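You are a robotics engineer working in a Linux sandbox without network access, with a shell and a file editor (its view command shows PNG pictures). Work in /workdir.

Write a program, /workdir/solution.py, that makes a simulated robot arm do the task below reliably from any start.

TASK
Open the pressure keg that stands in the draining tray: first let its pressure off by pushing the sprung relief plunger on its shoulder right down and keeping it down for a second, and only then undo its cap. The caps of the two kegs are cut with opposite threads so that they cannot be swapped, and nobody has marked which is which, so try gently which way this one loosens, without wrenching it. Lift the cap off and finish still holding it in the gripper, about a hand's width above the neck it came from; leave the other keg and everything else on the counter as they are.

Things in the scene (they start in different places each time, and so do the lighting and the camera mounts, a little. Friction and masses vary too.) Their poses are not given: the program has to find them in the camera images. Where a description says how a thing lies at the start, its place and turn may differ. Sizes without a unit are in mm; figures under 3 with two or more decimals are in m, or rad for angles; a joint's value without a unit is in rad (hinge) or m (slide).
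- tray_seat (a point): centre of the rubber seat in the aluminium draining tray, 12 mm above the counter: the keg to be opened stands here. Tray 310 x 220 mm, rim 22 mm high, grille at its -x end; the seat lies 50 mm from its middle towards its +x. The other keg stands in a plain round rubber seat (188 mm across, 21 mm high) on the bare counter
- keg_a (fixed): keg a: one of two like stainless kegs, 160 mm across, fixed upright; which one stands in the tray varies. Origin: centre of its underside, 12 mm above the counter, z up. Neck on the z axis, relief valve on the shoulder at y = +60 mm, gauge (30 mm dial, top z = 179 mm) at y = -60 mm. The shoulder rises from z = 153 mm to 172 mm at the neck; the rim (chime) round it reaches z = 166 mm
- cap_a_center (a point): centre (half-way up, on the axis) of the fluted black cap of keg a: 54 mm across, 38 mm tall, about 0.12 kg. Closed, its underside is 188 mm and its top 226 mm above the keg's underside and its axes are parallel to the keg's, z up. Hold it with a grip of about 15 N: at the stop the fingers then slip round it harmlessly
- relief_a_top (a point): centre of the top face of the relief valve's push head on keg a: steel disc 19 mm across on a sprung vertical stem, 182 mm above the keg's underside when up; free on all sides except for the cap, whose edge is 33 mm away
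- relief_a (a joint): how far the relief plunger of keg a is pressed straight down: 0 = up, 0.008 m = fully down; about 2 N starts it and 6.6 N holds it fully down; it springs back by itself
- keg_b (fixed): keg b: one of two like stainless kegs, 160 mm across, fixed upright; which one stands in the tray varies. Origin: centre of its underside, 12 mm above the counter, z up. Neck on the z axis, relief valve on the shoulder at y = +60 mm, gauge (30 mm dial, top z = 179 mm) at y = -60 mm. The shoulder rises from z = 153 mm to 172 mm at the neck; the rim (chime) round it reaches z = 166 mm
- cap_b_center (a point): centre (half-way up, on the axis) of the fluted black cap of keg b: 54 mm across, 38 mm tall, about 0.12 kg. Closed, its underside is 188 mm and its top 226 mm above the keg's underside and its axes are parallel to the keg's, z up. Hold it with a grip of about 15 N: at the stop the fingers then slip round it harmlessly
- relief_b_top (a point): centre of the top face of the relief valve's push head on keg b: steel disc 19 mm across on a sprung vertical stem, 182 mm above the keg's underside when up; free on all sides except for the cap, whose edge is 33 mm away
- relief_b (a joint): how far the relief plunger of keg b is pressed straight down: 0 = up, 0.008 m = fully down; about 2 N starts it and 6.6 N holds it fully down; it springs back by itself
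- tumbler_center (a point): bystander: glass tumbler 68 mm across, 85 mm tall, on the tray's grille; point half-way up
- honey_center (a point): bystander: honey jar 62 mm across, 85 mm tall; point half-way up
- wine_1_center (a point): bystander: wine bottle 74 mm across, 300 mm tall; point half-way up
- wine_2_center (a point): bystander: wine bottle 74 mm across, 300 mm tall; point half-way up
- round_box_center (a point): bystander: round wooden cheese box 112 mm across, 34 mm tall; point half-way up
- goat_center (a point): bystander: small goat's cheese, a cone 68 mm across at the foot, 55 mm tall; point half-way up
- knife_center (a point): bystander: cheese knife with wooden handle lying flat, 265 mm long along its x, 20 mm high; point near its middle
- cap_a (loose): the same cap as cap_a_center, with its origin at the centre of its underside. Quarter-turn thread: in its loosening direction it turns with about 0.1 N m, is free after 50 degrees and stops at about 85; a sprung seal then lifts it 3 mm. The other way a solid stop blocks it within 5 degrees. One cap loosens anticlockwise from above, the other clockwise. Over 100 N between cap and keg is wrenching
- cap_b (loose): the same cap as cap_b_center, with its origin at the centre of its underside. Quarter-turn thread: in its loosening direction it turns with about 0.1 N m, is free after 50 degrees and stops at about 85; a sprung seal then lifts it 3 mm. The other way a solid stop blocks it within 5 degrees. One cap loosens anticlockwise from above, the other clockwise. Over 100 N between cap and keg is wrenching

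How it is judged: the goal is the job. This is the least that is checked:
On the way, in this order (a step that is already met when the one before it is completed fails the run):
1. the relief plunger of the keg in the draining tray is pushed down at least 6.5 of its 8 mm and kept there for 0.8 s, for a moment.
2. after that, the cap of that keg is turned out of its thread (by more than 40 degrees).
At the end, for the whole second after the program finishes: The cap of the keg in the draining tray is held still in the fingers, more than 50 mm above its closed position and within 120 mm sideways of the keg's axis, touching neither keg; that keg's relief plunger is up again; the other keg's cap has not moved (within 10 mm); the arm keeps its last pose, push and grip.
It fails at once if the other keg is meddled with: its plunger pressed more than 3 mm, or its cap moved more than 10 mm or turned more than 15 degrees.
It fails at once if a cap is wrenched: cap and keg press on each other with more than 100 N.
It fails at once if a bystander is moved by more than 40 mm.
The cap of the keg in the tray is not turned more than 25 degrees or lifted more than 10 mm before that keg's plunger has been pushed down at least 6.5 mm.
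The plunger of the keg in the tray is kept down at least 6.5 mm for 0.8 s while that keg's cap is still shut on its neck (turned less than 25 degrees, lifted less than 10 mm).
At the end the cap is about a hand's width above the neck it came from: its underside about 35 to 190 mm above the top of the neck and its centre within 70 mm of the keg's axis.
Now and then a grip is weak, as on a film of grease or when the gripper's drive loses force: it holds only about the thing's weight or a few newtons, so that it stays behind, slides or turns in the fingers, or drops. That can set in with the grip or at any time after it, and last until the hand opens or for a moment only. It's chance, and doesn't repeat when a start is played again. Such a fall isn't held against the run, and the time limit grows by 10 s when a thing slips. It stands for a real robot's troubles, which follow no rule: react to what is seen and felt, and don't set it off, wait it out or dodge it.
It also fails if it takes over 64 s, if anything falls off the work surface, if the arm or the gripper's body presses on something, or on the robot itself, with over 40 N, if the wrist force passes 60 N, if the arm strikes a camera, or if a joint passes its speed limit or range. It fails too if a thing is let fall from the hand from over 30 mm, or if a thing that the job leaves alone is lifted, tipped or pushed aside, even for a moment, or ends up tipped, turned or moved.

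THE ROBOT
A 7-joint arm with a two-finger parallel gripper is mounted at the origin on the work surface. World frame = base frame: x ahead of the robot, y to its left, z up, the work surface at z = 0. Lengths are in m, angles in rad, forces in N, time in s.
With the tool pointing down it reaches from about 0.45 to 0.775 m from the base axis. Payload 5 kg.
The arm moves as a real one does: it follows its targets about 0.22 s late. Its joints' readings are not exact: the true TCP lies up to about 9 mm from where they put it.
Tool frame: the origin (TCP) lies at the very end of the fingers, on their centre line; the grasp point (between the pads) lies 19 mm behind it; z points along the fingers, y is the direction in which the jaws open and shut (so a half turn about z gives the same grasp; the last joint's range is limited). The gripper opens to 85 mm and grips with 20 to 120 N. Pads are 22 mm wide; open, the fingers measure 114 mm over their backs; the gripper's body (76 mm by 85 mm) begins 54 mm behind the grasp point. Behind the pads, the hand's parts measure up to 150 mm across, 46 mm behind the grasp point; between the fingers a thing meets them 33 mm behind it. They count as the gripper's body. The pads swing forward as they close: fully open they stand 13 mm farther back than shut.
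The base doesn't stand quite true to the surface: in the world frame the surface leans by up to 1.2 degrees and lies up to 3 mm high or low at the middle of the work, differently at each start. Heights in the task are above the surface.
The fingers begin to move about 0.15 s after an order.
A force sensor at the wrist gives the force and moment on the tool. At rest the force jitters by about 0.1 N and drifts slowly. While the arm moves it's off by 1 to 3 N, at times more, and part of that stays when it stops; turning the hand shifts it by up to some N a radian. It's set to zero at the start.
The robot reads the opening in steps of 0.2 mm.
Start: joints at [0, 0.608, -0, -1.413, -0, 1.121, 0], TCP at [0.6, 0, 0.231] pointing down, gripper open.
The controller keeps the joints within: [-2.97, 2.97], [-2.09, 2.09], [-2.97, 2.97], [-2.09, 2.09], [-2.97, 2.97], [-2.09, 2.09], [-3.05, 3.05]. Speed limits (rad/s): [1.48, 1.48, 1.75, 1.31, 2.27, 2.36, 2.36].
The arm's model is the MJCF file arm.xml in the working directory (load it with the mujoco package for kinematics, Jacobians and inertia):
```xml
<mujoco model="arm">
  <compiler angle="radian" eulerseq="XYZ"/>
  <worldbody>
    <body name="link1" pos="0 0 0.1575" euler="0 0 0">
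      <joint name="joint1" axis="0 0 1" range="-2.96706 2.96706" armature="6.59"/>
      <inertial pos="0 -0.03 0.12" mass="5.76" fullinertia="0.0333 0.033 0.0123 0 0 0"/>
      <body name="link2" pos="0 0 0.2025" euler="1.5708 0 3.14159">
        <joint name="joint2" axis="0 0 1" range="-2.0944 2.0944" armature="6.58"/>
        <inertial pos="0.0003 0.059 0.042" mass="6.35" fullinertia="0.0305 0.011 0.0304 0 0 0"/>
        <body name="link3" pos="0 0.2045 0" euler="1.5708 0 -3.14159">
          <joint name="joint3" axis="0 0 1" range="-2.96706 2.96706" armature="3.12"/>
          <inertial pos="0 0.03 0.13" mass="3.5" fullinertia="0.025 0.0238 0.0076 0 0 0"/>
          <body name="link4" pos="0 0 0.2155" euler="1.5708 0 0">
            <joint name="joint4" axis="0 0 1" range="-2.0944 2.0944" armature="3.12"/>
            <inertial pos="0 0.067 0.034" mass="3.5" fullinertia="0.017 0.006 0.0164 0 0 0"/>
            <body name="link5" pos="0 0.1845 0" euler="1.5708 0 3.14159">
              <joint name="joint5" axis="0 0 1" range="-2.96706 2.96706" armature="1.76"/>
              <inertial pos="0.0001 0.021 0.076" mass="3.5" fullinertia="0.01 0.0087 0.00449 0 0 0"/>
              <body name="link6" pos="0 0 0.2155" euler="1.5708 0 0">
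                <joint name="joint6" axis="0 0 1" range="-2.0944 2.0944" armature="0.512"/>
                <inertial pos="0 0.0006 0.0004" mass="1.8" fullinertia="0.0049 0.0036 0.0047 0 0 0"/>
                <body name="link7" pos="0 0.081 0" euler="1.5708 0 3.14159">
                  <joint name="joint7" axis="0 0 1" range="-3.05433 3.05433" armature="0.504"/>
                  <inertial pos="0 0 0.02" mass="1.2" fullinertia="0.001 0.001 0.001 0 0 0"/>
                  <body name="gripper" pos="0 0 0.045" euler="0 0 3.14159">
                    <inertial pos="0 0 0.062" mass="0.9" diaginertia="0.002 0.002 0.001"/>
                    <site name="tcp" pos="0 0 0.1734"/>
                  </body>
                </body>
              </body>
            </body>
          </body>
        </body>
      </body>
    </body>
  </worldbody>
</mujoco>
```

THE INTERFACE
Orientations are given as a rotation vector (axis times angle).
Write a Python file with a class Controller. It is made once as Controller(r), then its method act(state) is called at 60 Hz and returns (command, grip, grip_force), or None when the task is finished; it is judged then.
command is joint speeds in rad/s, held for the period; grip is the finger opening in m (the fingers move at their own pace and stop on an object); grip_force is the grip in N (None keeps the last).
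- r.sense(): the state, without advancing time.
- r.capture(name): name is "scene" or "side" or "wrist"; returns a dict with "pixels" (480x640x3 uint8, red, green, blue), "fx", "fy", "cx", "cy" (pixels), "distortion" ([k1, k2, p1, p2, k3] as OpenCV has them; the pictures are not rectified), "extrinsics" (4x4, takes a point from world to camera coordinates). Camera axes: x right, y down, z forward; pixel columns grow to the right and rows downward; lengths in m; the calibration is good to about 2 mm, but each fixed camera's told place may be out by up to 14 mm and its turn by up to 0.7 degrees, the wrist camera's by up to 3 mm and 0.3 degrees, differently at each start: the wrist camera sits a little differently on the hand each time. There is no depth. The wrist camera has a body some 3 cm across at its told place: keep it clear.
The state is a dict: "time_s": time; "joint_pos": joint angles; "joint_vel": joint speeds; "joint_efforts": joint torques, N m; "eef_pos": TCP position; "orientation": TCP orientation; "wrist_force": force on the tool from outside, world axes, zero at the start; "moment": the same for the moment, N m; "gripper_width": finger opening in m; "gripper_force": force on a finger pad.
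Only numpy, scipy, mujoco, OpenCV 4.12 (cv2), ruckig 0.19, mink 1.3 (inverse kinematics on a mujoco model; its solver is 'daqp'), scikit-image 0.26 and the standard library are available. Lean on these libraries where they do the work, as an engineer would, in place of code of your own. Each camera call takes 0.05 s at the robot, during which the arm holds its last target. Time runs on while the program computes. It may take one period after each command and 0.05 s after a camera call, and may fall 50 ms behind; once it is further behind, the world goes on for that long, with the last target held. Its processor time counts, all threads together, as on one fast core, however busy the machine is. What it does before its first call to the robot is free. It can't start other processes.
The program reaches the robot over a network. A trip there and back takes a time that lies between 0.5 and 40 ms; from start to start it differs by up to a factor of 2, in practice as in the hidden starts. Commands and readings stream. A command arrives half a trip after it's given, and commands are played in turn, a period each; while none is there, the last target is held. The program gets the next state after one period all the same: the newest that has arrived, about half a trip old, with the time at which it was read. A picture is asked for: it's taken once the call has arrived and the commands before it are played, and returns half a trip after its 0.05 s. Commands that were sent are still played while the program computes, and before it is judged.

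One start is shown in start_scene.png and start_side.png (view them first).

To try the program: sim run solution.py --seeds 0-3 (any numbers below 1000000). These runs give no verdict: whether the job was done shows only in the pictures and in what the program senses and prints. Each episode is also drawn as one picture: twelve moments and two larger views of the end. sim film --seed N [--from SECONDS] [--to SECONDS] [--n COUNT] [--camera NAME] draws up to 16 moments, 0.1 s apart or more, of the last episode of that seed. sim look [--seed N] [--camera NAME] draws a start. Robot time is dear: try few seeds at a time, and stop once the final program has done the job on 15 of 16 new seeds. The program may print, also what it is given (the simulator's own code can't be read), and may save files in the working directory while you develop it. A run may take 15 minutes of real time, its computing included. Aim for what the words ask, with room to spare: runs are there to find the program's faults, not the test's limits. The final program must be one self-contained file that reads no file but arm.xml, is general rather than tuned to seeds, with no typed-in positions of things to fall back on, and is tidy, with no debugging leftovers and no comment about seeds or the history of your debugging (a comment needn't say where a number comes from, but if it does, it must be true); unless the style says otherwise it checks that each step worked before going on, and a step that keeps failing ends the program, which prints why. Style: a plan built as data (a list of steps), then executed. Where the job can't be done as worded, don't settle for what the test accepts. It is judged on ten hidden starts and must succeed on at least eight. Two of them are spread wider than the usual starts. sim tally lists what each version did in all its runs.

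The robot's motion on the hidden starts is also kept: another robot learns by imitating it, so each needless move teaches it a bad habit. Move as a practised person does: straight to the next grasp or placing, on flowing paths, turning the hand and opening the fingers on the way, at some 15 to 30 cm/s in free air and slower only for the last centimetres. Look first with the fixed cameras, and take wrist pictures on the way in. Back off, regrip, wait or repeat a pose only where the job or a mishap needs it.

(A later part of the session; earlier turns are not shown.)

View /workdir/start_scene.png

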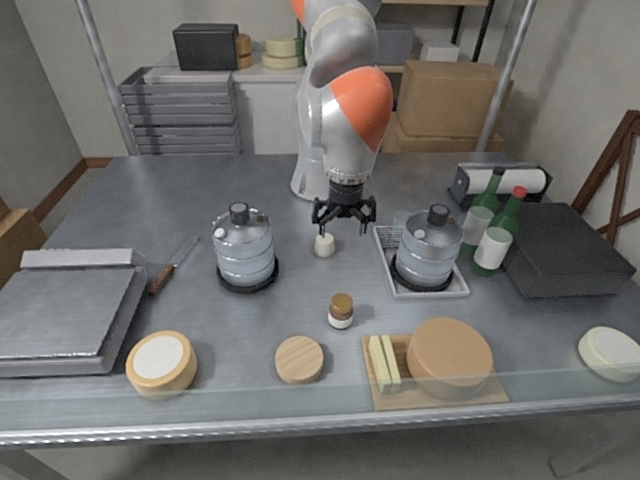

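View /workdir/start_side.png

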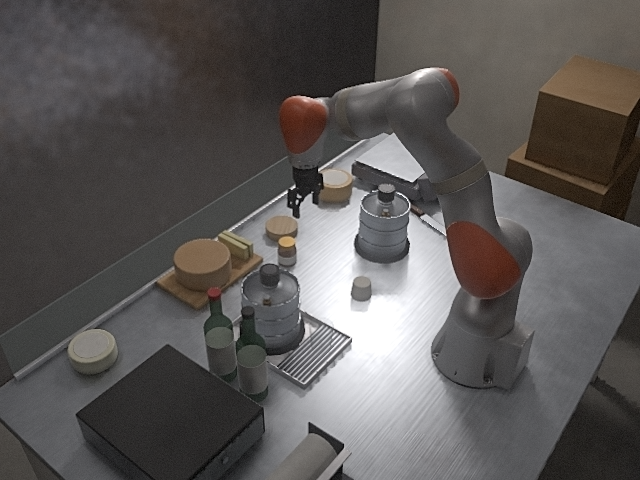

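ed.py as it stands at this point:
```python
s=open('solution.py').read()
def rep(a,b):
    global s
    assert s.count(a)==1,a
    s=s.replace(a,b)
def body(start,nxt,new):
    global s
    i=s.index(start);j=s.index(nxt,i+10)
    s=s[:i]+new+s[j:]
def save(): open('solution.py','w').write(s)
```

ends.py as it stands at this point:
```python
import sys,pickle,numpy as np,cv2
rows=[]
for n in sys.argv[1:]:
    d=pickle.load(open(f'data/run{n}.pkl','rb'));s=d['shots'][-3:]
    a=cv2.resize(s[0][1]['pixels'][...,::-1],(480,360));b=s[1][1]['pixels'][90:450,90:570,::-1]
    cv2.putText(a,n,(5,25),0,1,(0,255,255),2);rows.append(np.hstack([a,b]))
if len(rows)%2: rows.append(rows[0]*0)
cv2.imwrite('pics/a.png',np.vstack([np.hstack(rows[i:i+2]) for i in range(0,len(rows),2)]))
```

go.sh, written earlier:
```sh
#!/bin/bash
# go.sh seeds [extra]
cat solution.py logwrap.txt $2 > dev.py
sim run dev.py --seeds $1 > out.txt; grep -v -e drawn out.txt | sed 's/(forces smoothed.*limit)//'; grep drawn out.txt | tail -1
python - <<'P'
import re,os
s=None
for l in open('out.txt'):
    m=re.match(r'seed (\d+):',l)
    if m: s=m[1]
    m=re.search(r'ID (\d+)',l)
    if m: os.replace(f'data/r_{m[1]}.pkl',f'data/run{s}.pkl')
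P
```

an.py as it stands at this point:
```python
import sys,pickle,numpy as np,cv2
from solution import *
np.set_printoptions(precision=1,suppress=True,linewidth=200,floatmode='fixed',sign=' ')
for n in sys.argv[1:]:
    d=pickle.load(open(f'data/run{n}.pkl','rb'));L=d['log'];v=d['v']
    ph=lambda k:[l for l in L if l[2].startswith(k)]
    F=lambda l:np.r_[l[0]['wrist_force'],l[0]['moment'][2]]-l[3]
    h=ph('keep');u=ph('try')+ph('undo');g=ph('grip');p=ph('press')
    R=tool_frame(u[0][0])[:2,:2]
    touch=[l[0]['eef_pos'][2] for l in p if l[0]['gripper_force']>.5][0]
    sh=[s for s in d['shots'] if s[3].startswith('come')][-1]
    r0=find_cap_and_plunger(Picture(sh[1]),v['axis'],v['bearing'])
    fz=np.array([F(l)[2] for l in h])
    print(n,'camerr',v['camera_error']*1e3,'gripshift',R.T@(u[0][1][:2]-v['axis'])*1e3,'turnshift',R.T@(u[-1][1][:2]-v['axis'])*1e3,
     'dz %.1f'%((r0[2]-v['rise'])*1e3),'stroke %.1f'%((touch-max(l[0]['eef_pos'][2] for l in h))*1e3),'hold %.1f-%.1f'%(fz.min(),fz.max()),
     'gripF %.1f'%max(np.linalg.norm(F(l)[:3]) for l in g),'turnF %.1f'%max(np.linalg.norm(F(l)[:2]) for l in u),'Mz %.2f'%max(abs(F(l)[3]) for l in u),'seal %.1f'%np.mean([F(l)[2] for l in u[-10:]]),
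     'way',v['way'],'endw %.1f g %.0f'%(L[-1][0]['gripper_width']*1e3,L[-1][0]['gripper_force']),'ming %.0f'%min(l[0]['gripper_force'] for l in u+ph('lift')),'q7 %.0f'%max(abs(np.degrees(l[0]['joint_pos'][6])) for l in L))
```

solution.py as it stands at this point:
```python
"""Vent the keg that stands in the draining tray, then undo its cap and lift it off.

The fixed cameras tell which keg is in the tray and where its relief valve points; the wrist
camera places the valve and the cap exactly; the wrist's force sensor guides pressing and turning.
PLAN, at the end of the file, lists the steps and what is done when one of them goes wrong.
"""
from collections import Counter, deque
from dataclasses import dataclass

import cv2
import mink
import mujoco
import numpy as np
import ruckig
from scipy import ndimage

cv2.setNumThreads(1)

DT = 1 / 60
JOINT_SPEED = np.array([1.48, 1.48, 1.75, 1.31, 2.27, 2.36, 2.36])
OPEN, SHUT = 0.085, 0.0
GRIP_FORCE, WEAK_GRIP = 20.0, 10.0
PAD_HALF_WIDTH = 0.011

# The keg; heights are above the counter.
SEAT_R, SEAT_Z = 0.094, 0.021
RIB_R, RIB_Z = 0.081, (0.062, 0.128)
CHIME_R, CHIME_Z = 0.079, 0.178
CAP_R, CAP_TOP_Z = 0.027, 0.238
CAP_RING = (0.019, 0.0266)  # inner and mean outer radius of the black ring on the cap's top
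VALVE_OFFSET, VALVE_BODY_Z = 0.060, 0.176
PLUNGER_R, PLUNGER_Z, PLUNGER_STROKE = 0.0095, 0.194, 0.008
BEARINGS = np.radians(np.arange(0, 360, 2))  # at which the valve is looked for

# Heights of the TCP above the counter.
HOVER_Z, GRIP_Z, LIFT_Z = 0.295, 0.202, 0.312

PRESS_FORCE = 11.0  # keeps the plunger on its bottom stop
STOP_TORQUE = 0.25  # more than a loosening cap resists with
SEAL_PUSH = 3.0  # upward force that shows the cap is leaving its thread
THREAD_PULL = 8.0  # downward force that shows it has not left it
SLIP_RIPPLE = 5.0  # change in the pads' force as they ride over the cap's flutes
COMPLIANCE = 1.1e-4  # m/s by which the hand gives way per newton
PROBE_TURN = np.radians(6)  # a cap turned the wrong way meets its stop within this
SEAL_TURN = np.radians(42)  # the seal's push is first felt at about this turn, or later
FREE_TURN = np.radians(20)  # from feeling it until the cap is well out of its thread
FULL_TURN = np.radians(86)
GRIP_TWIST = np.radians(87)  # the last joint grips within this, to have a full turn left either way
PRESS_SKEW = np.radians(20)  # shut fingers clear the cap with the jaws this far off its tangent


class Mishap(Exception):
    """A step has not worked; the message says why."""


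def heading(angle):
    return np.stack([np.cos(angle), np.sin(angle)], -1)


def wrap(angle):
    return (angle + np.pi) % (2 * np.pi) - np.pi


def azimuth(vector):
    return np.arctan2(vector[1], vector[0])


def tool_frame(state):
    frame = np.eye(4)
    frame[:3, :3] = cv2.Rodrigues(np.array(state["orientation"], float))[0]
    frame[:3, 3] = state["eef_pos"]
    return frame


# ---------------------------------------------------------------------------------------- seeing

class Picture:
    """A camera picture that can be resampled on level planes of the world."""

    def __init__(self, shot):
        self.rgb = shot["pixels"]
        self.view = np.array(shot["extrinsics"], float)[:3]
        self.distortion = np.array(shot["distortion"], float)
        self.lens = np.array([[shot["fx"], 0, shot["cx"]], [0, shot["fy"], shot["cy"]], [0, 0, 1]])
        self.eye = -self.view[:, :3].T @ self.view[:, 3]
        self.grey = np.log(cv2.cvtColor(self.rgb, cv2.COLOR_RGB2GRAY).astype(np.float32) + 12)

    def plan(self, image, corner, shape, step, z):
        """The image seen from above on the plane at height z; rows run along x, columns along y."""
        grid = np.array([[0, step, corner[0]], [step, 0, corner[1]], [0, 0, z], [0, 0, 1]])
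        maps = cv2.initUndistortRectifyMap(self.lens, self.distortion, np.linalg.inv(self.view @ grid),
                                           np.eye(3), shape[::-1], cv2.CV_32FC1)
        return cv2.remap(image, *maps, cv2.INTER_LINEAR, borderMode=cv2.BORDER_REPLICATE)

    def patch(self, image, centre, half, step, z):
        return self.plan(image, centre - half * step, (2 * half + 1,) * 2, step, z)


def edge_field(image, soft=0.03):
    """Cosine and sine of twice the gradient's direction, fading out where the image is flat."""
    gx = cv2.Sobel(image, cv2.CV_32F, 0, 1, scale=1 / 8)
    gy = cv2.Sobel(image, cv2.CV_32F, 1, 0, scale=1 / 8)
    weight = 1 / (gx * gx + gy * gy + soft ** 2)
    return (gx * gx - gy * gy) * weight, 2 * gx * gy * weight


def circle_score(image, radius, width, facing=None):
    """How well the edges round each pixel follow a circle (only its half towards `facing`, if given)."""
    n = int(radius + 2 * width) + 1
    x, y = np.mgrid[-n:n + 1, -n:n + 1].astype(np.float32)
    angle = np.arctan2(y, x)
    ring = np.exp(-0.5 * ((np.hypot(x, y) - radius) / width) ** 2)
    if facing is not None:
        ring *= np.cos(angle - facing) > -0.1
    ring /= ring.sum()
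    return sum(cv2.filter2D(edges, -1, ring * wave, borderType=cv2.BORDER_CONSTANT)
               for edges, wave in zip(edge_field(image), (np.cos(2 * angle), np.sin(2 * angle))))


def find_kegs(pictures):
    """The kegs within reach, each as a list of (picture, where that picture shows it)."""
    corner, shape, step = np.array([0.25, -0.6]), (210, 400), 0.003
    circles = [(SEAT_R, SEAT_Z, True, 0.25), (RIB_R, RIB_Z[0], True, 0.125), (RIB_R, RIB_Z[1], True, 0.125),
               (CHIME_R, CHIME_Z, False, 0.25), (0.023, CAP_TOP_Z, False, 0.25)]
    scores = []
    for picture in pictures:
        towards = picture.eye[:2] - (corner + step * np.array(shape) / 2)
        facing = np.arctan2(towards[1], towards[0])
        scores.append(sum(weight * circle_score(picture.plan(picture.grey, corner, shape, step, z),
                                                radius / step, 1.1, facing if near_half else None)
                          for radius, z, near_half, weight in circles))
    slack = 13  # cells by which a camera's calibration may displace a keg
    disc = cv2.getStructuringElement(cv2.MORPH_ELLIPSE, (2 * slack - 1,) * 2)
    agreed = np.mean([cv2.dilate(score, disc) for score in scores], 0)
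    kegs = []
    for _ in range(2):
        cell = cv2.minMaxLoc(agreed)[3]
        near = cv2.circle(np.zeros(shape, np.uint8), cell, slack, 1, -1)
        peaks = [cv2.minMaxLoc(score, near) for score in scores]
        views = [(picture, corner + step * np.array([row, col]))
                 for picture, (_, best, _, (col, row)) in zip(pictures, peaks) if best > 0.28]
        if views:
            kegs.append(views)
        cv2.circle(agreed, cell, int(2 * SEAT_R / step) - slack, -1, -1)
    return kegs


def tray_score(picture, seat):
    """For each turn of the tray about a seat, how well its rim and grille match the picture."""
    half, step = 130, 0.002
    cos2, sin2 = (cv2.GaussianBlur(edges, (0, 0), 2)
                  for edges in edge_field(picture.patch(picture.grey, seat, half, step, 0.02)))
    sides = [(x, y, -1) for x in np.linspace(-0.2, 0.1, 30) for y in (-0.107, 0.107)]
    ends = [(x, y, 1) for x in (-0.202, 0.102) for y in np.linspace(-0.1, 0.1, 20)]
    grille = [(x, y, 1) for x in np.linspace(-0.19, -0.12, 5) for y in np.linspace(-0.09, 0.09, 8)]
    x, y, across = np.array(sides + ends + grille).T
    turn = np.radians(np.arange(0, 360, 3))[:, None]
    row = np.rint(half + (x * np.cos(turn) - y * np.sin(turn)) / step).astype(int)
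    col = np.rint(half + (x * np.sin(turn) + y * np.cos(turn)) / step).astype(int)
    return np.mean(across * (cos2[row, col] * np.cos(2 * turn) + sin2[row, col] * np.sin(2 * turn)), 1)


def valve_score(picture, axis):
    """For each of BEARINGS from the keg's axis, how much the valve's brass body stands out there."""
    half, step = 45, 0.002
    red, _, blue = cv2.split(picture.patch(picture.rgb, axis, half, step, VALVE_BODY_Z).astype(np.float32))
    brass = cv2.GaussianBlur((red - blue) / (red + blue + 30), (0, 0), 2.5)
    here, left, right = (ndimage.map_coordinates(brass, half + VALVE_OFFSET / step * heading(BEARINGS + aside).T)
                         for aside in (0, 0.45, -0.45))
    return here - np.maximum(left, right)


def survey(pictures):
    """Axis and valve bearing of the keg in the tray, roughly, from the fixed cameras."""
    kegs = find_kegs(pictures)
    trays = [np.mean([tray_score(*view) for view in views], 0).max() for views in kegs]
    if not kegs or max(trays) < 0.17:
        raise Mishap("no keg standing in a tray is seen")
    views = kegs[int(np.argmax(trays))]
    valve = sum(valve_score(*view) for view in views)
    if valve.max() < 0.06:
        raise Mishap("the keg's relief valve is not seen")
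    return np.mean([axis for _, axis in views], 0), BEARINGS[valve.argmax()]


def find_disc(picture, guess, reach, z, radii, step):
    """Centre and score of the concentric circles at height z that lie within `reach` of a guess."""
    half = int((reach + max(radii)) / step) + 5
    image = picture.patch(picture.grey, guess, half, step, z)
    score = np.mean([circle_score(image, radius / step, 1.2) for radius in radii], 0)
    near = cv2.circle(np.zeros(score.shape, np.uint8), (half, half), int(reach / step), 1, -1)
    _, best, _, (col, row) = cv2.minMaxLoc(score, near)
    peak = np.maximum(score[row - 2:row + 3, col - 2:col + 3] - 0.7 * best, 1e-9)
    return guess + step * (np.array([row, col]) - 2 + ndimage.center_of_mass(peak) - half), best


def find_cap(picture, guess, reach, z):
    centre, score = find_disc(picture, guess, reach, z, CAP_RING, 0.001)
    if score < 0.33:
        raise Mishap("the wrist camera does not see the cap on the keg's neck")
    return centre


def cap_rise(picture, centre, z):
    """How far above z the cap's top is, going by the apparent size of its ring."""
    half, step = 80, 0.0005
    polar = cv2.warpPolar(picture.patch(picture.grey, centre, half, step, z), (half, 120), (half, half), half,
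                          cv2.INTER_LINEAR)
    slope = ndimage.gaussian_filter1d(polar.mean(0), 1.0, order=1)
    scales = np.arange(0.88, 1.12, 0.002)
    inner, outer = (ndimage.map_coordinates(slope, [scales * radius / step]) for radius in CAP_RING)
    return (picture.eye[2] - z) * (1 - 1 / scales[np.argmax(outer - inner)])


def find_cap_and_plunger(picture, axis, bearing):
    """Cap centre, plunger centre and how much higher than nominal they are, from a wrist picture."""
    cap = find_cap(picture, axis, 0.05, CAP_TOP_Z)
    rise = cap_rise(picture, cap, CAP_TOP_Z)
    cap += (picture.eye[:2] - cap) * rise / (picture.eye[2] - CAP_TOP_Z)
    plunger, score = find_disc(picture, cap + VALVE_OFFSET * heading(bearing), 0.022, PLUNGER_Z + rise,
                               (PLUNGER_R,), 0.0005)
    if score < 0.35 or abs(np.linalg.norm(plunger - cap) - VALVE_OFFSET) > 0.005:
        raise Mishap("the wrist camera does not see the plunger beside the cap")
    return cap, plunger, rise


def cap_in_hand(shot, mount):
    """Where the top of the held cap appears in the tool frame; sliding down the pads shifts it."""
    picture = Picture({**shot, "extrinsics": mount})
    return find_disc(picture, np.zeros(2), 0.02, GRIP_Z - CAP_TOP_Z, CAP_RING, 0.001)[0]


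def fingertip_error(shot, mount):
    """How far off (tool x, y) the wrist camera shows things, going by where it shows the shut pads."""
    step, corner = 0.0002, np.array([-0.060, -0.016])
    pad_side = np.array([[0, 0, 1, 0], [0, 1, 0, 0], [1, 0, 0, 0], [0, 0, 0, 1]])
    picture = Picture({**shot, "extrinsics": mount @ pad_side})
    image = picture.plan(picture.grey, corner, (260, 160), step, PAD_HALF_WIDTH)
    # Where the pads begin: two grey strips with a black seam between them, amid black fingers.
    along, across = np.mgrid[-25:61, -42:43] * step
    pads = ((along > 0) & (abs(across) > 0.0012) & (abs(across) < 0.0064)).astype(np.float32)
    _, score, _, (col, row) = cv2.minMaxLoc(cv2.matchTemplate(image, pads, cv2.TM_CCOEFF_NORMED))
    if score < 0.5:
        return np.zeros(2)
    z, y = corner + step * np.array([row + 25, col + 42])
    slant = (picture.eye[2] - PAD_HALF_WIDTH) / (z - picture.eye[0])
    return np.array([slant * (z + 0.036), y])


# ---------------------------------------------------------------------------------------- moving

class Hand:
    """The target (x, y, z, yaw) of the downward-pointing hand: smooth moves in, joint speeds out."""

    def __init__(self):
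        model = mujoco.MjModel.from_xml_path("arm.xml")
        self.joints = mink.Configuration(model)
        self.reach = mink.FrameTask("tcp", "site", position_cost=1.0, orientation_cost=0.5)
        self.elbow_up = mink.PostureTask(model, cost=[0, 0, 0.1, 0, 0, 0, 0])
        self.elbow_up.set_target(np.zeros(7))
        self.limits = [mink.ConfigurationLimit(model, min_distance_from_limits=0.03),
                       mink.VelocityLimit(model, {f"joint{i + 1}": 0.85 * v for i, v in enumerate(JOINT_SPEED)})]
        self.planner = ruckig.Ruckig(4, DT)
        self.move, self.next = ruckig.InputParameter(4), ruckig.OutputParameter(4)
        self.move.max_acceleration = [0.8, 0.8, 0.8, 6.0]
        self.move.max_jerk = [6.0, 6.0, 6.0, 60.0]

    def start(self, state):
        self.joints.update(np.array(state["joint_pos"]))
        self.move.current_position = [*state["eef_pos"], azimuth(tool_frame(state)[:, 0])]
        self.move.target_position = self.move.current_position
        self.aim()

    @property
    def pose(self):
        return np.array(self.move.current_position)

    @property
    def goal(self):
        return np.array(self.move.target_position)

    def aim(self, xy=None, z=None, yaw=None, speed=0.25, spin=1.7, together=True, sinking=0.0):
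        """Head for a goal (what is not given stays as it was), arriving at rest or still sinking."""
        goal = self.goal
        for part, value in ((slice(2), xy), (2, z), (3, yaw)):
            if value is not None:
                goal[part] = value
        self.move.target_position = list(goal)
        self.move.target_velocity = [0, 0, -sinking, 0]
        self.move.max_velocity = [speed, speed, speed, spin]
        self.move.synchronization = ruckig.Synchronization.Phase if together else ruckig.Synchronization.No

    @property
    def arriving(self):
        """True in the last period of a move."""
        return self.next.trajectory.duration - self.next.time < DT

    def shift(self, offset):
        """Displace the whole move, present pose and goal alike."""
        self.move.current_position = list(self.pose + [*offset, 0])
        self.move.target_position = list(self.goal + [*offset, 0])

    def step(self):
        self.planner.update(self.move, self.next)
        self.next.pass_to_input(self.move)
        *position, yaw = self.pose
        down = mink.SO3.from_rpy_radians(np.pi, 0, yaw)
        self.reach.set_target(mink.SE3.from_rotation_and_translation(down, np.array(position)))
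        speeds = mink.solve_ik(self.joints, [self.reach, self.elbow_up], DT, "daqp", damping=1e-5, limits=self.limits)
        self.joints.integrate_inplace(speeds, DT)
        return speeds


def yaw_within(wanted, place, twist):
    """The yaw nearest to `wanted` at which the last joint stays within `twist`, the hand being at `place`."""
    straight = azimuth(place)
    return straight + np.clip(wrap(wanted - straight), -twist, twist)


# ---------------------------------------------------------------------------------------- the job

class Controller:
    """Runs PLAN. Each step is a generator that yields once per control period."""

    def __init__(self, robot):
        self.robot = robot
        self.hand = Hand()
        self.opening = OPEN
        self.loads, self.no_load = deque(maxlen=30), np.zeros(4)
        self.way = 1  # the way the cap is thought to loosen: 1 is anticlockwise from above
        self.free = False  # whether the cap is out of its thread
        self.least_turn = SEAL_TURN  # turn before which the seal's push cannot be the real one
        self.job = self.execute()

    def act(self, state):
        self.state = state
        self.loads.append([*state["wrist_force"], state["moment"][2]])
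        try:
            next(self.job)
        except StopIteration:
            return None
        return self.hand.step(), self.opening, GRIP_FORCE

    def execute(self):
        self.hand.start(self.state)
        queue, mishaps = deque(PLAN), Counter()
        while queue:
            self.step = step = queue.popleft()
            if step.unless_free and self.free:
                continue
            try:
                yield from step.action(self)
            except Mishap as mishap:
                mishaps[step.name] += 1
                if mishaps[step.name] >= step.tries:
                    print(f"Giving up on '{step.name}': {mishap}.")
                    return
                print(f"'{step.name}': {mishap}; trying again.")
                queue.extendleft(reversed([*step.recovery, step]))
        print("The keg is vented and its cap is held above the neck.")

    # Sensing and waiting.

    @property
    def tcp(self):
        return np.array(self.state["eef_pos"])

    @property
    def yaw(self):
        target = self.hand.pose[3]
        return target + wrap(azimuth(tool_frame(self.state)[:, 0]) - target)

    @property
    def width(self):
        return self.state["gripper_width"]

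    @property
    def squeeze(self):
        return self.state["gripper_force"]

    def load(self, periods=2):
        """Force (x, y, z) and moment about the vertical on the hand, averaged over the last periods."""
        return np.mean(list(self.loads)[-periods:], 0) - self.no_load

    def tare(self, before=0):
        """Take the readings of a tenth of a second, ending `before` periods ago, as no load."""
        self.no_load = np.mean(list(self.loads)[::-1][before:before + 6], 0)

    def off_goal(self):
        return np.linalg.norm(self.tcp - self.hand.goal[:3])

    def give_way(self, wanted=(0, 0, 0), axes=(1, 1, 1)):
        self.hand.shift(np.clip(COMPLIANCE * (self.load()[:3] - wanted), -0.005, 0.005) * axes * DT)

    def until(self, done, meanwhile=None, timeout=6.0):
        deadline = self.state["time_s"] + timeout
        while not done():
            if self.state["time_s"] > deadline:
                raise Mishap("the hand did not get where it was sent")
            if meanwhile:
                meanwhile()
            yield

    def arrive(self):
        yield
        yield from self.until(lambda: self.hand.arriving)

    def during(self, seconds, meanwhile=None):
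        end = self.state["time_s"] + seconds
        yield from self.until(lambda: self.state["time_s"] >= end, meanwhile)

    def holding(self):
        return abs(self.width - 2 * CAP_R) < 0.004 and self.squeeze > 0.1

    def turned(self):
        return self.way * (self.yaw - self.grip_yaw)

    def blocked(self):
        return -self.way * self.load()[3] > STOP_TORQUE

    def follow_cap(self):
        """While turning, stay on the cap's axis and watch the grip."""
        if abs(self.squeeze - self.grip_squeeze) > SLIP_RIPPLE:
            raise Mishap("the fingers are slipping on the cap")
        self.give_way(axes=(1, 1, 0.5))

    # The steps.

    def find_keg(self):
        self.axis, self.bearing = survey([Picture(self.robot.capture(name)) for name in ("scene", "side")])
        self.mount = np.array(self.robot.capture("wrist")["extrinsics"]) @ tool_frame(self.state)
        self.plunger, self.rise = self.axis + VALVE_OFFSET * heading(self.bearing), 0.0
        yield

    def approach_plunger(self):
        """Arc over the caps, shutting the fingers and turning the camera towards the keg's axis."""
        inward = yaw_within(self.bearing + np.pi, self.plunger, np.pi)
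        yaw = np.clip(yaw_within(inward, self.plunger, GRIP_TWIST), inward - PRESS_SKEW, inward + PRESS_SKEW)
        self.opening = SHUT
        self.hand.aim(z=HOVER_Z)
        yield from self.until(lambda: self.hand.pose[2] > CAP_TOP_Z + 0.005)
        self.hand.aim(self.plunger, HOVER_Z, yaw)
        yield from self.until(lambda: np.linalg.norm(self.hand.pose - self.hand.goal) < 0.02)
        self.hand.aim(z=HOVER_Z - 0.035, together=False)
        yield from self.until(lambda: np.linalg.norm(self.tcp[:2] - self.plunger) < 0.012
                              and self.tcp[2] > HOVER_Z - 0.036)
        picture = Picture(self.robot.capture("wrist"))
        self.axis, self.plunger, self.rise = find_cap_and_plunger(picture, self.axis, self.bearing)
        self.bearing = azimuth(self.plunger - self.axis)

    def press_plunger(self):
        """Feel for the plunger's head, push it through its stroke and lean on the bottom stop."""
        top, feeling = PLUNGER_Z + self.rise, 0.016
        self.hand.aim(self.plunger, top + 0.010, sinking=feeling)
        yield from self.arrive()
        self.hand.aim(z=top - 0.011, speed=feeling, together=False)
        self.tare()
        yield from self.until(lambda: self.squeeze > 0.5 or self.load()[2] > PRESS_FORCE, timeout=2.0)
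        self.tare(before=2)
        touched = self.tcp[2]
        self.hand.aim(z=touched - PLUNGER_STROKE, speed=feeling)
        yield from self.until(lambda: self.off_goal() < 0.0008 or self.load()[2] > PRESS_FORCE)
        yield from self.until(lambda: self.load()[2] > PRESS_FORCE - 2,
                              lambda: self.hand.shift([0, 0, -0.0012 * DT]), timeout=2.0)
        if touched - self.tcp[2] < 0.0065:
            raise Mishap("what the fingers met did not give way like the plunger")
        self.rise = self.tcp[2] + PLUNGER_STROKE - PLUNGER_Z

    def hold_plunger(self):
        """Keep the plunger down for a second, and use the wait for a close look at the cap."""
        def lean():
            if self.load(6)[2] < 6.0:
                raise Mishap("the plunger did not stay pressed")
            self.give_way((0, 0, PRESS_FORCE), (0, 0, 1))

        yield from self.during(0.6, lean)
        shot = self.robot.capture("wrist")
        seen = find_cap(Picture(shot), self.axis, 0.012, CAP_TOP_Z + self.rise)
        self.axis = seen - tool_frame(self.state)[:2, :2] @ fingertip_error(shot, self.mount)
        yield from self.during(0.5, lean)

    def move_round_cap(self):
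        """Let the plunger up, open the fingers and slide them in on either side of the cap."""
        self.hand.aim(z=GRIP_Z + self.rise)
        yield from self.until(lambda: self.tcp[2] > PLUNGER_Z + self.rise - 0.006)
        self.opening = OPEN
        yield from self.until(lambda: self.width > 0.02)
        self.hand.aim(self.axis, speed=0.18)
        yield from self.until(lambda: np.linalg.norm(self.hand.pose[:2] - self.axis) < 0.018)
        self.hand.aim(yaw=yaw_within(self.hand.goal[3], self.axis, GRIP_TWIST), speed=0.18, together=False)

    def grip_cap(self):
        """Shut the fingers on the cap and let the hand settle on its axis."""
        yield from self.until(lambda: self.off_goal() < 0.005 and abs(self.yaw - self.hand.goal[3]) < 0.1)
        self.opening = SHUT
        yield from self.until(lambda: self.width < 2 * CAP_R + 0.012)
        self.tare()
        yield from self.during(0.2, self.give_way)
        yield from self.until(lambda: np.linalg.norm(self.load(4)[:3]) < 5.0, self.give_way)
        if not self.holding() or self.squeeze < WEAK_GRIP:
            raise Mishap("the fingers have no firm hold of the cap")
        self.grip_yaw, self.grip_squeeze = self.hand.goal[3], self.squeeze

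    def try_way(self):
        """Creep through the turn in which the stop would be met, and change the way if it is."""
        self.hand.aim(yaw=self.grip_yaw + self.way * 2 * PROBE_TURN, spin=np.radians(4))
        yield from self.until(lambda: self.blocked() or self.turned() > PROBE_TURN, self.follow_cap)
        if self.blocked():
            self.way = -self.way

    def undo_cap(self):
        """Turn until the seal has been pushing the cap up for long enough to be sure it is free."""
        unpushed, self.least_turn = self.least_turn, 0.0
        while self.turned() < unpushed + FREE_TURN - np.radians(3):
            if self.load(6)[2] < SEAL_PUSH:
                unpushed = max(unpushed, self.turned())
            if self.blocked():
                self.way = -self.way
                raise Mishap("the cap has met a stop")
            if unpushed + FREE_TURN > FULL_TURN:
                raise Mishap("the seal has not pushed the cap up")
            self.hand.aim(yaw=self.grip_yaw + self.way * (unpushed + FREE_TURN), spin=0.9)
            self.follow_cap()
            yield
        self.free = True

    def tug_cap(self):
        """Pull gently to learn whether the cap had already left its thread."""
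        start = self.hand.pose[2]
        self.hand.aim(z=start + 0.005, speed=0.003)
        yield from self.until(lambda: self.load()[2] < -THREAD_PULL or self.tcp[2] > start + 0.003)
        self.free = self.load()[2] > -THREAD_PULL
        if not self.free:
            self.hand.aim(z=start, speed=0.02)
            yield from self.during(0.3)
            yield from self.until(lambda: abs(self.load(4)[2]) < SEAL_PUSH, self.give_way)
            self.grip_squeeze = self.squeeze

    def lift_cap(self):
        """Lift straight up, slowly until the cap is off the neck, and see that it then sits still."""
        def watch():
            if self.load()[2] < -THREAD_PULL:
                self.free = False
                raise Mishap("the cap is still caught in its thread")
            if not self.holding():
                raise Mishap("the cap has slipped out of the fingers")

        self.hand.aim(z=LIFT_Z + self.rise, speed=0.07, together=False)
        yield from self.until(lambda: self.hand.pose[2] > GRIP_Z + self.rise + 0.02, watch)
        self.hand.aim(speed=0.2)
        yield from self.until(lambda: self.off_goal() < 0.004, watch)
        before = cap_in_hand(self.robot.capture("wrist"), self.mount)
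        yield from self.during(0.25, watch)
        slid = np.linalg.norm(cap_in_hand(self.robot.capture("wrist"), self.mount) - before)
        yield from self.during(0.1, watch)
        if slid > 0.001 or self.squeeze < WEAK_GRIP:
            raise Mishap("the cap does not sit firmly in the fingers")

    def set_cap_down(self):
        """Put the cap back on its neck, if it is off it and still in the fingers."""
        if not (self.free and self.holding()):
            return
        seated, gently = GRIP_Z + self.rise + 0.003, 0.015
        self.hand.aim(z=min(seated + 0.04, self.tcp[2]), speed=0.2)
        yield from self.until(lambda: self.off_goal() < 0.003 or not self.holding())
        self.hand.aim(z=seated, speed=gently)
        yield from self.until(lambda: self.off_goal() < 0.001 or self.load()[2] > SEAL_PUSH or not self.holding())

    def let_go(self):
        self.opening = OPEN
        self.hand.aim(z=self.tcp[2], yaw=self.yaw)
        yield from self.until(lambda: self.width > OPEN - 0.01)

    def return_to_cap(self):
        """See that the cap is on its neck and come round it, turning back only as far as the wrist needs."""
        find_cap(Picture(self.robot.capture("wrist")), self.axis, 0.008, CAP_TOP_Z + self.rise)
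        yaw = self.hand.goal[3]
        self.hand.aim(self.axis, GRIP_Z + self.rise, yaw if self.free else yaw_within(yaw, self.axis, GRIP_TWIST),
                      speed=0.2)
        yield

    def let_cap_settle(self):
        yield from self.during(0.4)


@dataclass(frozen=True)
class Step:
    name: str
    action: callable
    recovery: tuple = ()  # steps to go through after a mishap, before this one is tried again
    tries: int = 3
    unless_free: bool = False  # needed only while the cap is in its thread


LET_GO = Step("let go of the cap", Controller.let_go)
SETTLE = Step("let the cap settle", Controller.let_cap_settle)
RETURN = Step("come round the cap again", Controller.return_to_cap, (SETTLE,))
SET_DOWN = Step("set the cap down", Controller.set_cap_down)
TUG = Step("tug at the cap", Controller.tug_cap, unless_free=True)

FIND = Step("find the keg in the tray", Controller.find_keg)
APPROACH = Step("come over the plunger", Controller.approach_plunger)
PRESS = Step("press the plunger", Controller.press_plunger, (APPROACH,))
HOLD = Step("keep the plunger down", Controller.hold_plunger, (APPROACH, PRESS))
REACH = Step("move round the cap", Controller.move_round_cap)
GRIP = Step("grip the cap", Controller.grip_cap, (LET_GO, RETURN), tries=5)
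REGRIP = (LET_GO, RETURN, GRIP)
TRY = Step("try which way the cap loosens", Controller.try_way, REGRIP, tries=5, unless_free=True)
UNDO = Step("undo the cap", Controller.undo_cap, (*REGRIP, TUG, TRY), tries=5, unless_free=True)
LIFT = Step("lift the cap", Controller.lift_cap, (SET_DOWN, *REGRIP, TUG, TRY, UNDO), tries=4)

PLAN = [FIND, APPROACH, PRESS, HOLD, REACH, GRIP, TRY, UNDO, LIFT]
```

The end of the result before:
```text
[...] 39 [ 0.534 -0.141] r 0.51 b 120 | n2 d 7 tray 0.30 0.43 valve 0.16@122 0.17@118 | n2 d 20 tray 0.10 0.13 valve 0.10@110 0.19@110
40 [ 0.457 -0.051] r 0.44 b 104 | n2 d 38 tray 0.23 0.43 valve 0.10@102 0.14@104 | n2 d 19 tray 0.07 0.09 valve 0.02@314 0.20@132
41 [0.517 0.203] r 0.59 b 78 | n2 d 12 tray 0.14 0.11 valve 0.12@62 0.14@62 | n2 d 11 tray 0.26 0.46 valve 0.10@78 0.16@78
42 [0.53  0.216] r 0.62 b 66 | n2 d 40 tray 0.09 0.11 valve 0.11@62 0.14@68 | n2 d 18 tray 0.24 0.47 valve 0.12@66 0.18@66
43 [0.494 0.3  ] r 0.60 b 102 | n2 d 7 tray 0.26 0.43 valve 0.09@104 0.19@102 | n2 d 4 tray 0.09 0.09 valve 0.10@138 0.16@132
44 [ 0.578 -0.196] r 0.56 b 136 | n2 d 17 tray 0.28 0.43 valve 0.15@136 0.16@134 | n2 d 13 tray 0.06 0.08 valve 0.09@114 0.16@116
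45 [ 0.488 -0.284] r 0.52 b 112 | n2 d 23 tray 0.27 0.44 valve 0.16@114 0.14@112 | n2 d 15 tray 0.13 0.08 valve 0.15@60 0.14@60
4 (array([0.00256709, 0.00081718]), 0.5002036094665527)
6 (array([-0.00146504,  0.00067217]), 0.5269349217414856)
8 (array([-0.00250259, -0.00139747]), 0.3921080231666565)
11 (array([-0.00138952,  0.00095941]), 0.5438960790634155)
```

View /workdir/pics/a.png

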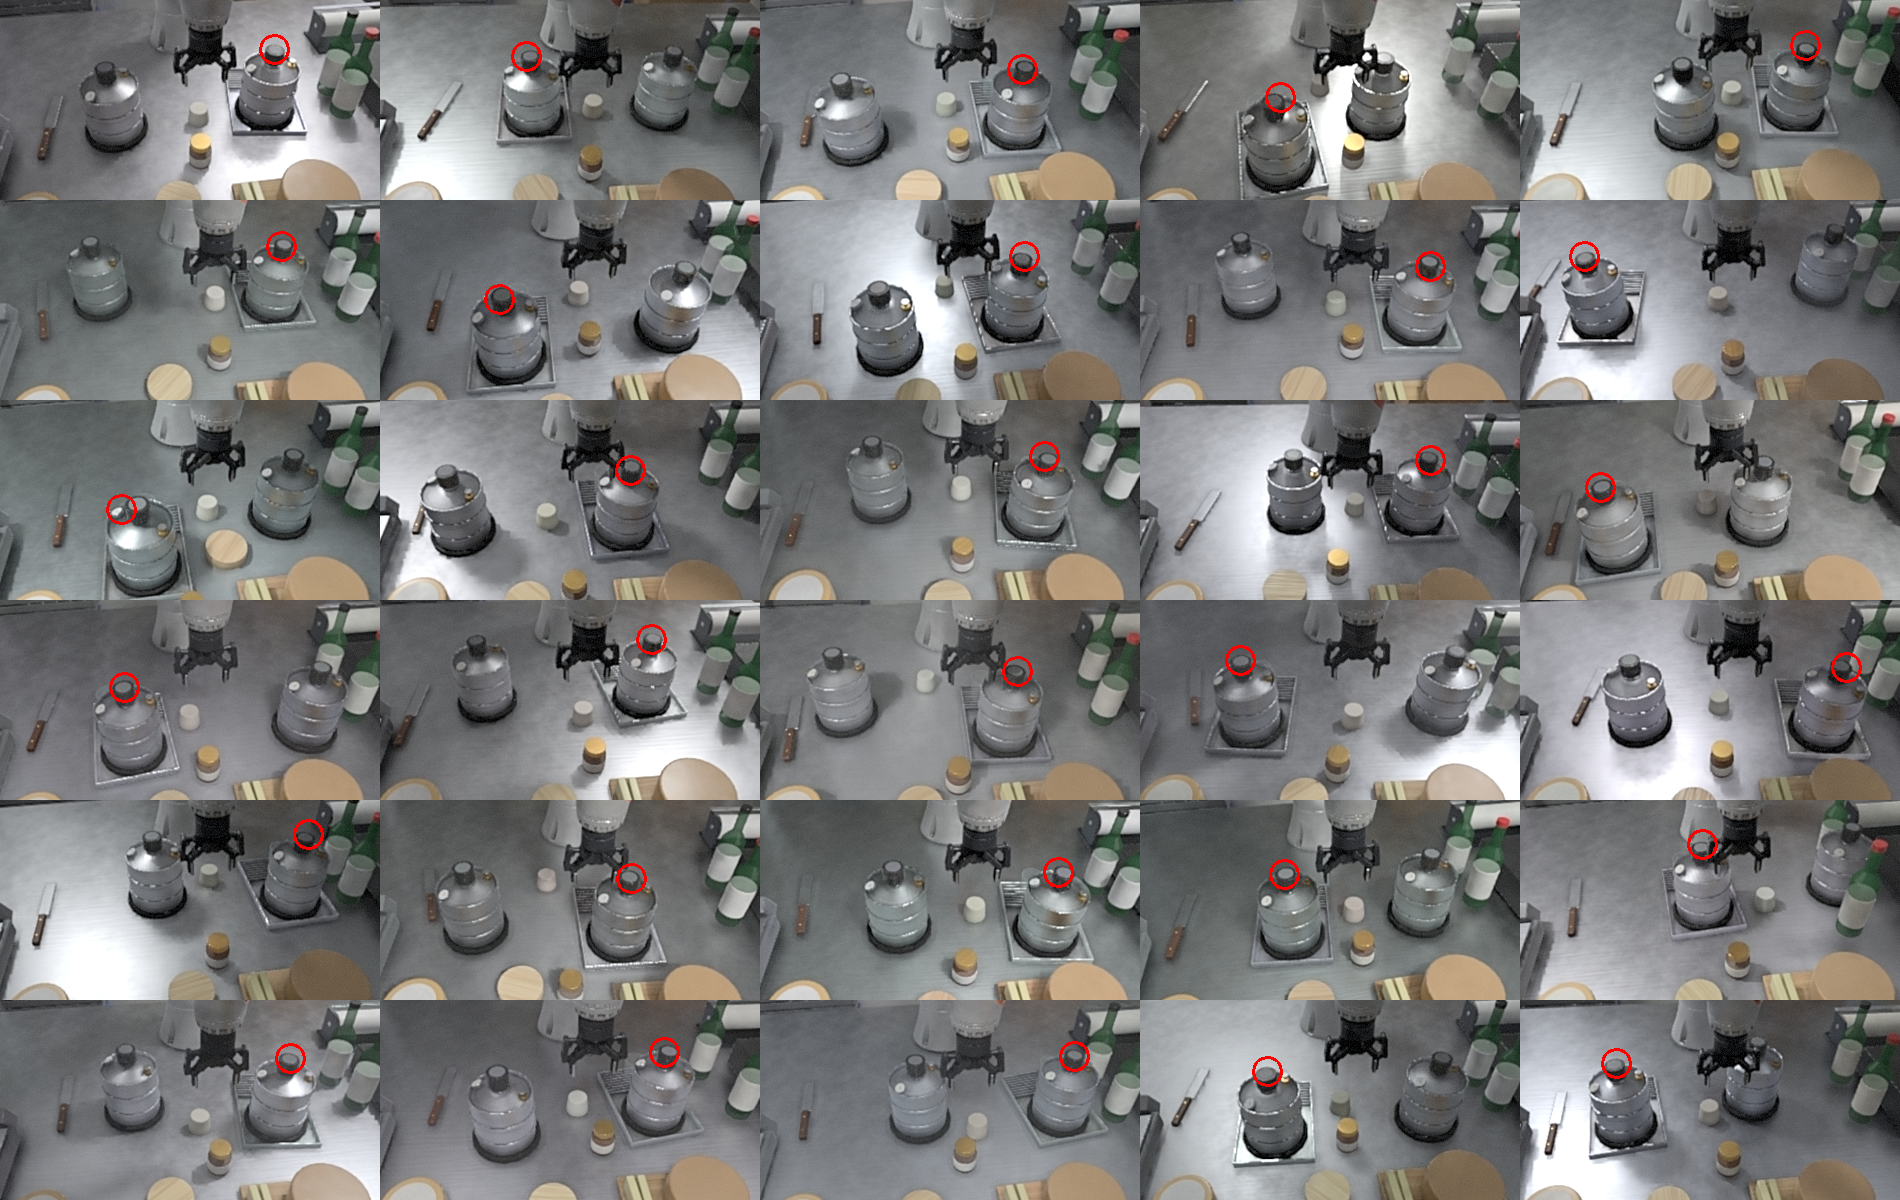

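```bash
cd /workdir; python - <<'E'
import ed
from ed import rep,body
rep('slack = 13 ','slack = 16 ')
body('def find_cap_and_plunger','def cap_in_hand','''def locate_cap(picture, guess):
    """The cap's axis and how much higher than nominal the keg stands, from a wrist picture."""
    seen = find_cap(picture, guess, 0.055, CAP_TOP_Z)
    rise = cap_rise(picture, seen, CAP_TOP_Z)
    return seen + (picture.eye[:2] - seen) * rise / (picture.eye[2] - CAP_TOP_Z), rise


def locate_plunger(picture, guess, axis, rise):
    centre, score = find_disc(picture, guess, 0.022, PLUNGER_Z + rise, (PLUNGER_R,), 0.0005)
    if score < 0.35 or abs(np.linalg.norm(centre - axis) - VALVE_OFFSET) > 0.005:
        raise Mishap("the wrist camera does not see the plunger beside the cap")
    return centre


''')
rep('''        self.axis, self.plunger, self.rise = find_cap_and_plunger(picture, self.axis, self.bearing)
''','''        self.axis, self.rise = locate_cap(picture, self.axis)
        self.plunger = self.axis + VALVE_OFFSET * heading(self.bearing)  # a better place to look from, if need be
        self.plunger = locate_plunger(picture, self.plunger, self.axis, self.rise)
''')
ed.save()
E
sed -i "s/r0=find_cap_and_plunger(Picture(sh\[1\]),v\['axis'\],v\['bearing'\])/r0=(0,)+locate_cap(Picture(sh[1]),v['axis'])/" an.py
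cat > drop.txt <<'E'
_D=Controller
_cih=cap_in_hand
FAKE=[]
def cap_in_hand(a,b):
    x=_cih(a,b); print('inhand',(x*1e3).round(2)); return x+(FAKE.pop() if FAKE else 0)
class Controller(_D):
    dropped=None
    def fault(s,out):
        if not os.path.exists('cnt'): open('cnt','w').close()
        if not hasattr(s,'mode'): s.mode=int(s.shots[0][1]['pixels'].sum())%3
        h={0:.03,1:.1,2:None}[s.mode]
        if h is None:
            if s.dropped is None: s.dropped=1; FAKE.append(.003); print('FAKE SLIDE')
            return out
        if s.dropped is None and s.step.name.startswith('lift') and s.tcp[2]>GRIP_Z+s.rise+h:
            s.dropped=s.state['time_s']; print('DROP',h)
        if s.dropped and s.state['time_s']<s.dropped+.15 and out[1]==SHUT: return out[0],2*CAP_R+.003,out[2]
        return out
E
sed -i "/os.path/d" drop.txt
./go.sh 110,111,121,124,128,119 drop.txt; python an.py 110 111 121 124 128 119; python ends.py 110 111 121 124 128 119
```

View /workdir/pics/a.png

```text
seed 110: ran (20.64 s, 0.05 s of it while the program computed)
  peaks : {'wrist_N': 11.96, 'joint_speed': 0.64}
  printed:
    FAKE SLIDE
    inhand [-3.05  0.2 ]
    inhand [-2.97  0.19]
    'lift the cap': the cap does not sit firmly in the fingers; trying again.
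    inhand [-4.3  -0.23]
    inhand [-4.14 -0.31]
    The keg is vented and its cap is held above the neck.
    ID 97703978  find@0.0 come@0.2 press@1.9 keep@4.6 move@5.7 grip@6.8 try@7.6 undo@9.4 lift@10.8 set@12.4 let@16.2 come@16.5 grip@16.6 lift@17.6
seed 111: ran (16.28 s, 0.06 s of it while the program computed)
  peaks : {'wrist_N': 13.62, 'joint_speed': 0.84}
  printed:
    DROP 0.03
    'lift the cap': the cap has slipped out of the fingers; trying again.
    inhand [-3.69  0.27]
    inhand [-3.65  0.17]
    The keg is vented and its cap is held above the neck.
    ID 92979063  find@0.0 come@0.2 press@1.7 keep@4.3 move@5.4 grip@6.5 try@7.3 undo@8.9 lift@10.6 let@11.5 come@11.8 grip@11.8 lift@13.2
seed 121: ran (21.22 s, 0.06 s of it while the program computed)
  peaks : {'wrist_N': 13.36, 'joint_speed': 0.84}
  printed:
    FAKE SLIDE
    'try which way the cap loosens': the fingers are slipping on the cap; trying again.
    inhand [0.68 1.84]
    inhand [0.58 1.82]
    'lift the cap': the cap does not sit firmly in the fingers; trying again.
    inhand [-0.36  1.79]
    inhand [-0.41  1.79]
    The keg is vented and its cap is held above the neck.
    ID 99870812  find@0.0 come@0.2 press@1.6 keep@4.3 move@5.4 grip@6.4 try@7.2 let@8.7 come@9.0 grip@9.1 try@9.6 undo@10.2 lift@11.8 set@13.5 let@17.2 come@17.6 grip@17.6 lift@18.1
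seed 124: ran (16.79 s, 0.05 s of it while the program computed)
  peaks : {'wrist_N': 15.43, 'joint_speed': 0.72}
  printed:
    DROP 0.1
    inhand [-0.32  0.52]
    'lift the cap': the cap has slipped out of the fingers; trying again.
    inhand [-3.06 -0.08]
    inhand [-3.03 -0.1 ]
    The keg is vented and its cap is held above the neck.
    ID 103285993  find@0.0 come@0.2 press@1.6 keep@4.0 move@5.1 grip@6.1 try@7.2 undo@8.8 lift@10.4 let@11.8 come@12.1 grip@12.2 lift@13.7
seed 128: ran (19.94 s, 0.05 s of it while the program computed)
  peaks : {'wrist_N': 14.11, 'joint_speed': 0.38}
  printed:
    FAKE SLIDE
    inhand [1.7  2.06]
    inhand [1.71 1.93]
    'lift the cap': the cap does not sit firmly in the fingers; trying again.
    inhand [3.31 2.34]
    inhand [3.38 2.13]
    The keg is vented and its cap is held above the neck.
    ID 92977400  find@0.0 come@0.2 press@1.6 keep@4.2 move@5.3 grip@6.2 try@7.2 undo@8.8 lift@10.6 set@12.2 let@16.0 come@16.3 grip@16.4 lift@16.9
seed 119: ran (20.16 s, 0.05 s of it while the program computed)
  peaks : {'wrist_N': 12.47, 'joint_speed': 0.7}
  printed:
    FAKE SLIDE
    inhand [-3.57  0.75]
    inhand [-3.64  0.83]
    'lift the cap': the cap does not sit firmly in the fingers; trying again.
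    inhand [-4.42  0.58]
    inhand [-4.54  0.39]
    The keg is vented and its cap is held above the neck.
    ID 89633975  find@0.0 come@0.2 press@2.2 keep@4.8 move@5.9 grip@6.9 try@8.2 undo@9.1 lift@10.8 set@12.4 let@16.2 come@16.5 grip@16.6 lift@17.1
6 run
seed 128 drawn, picture: /workdir/pics/film_80_128.png
Traceback (most recent call last):
  File "/workdir/an.py", line 14, in <module>
    print(n,'camerr',v['camera_error']*1e3,'gripshift',R.T@(u[0][1][:2]-v['axis'])*1e3,'turnshift',R.T@(u[-1][1][:2]-v['axis'])*1e3,
                     ~~~~~~~~~~~~~~~~~^~~~
TypeError: unsupported operand type(s) for *: 'NoneType' and 'float'
```

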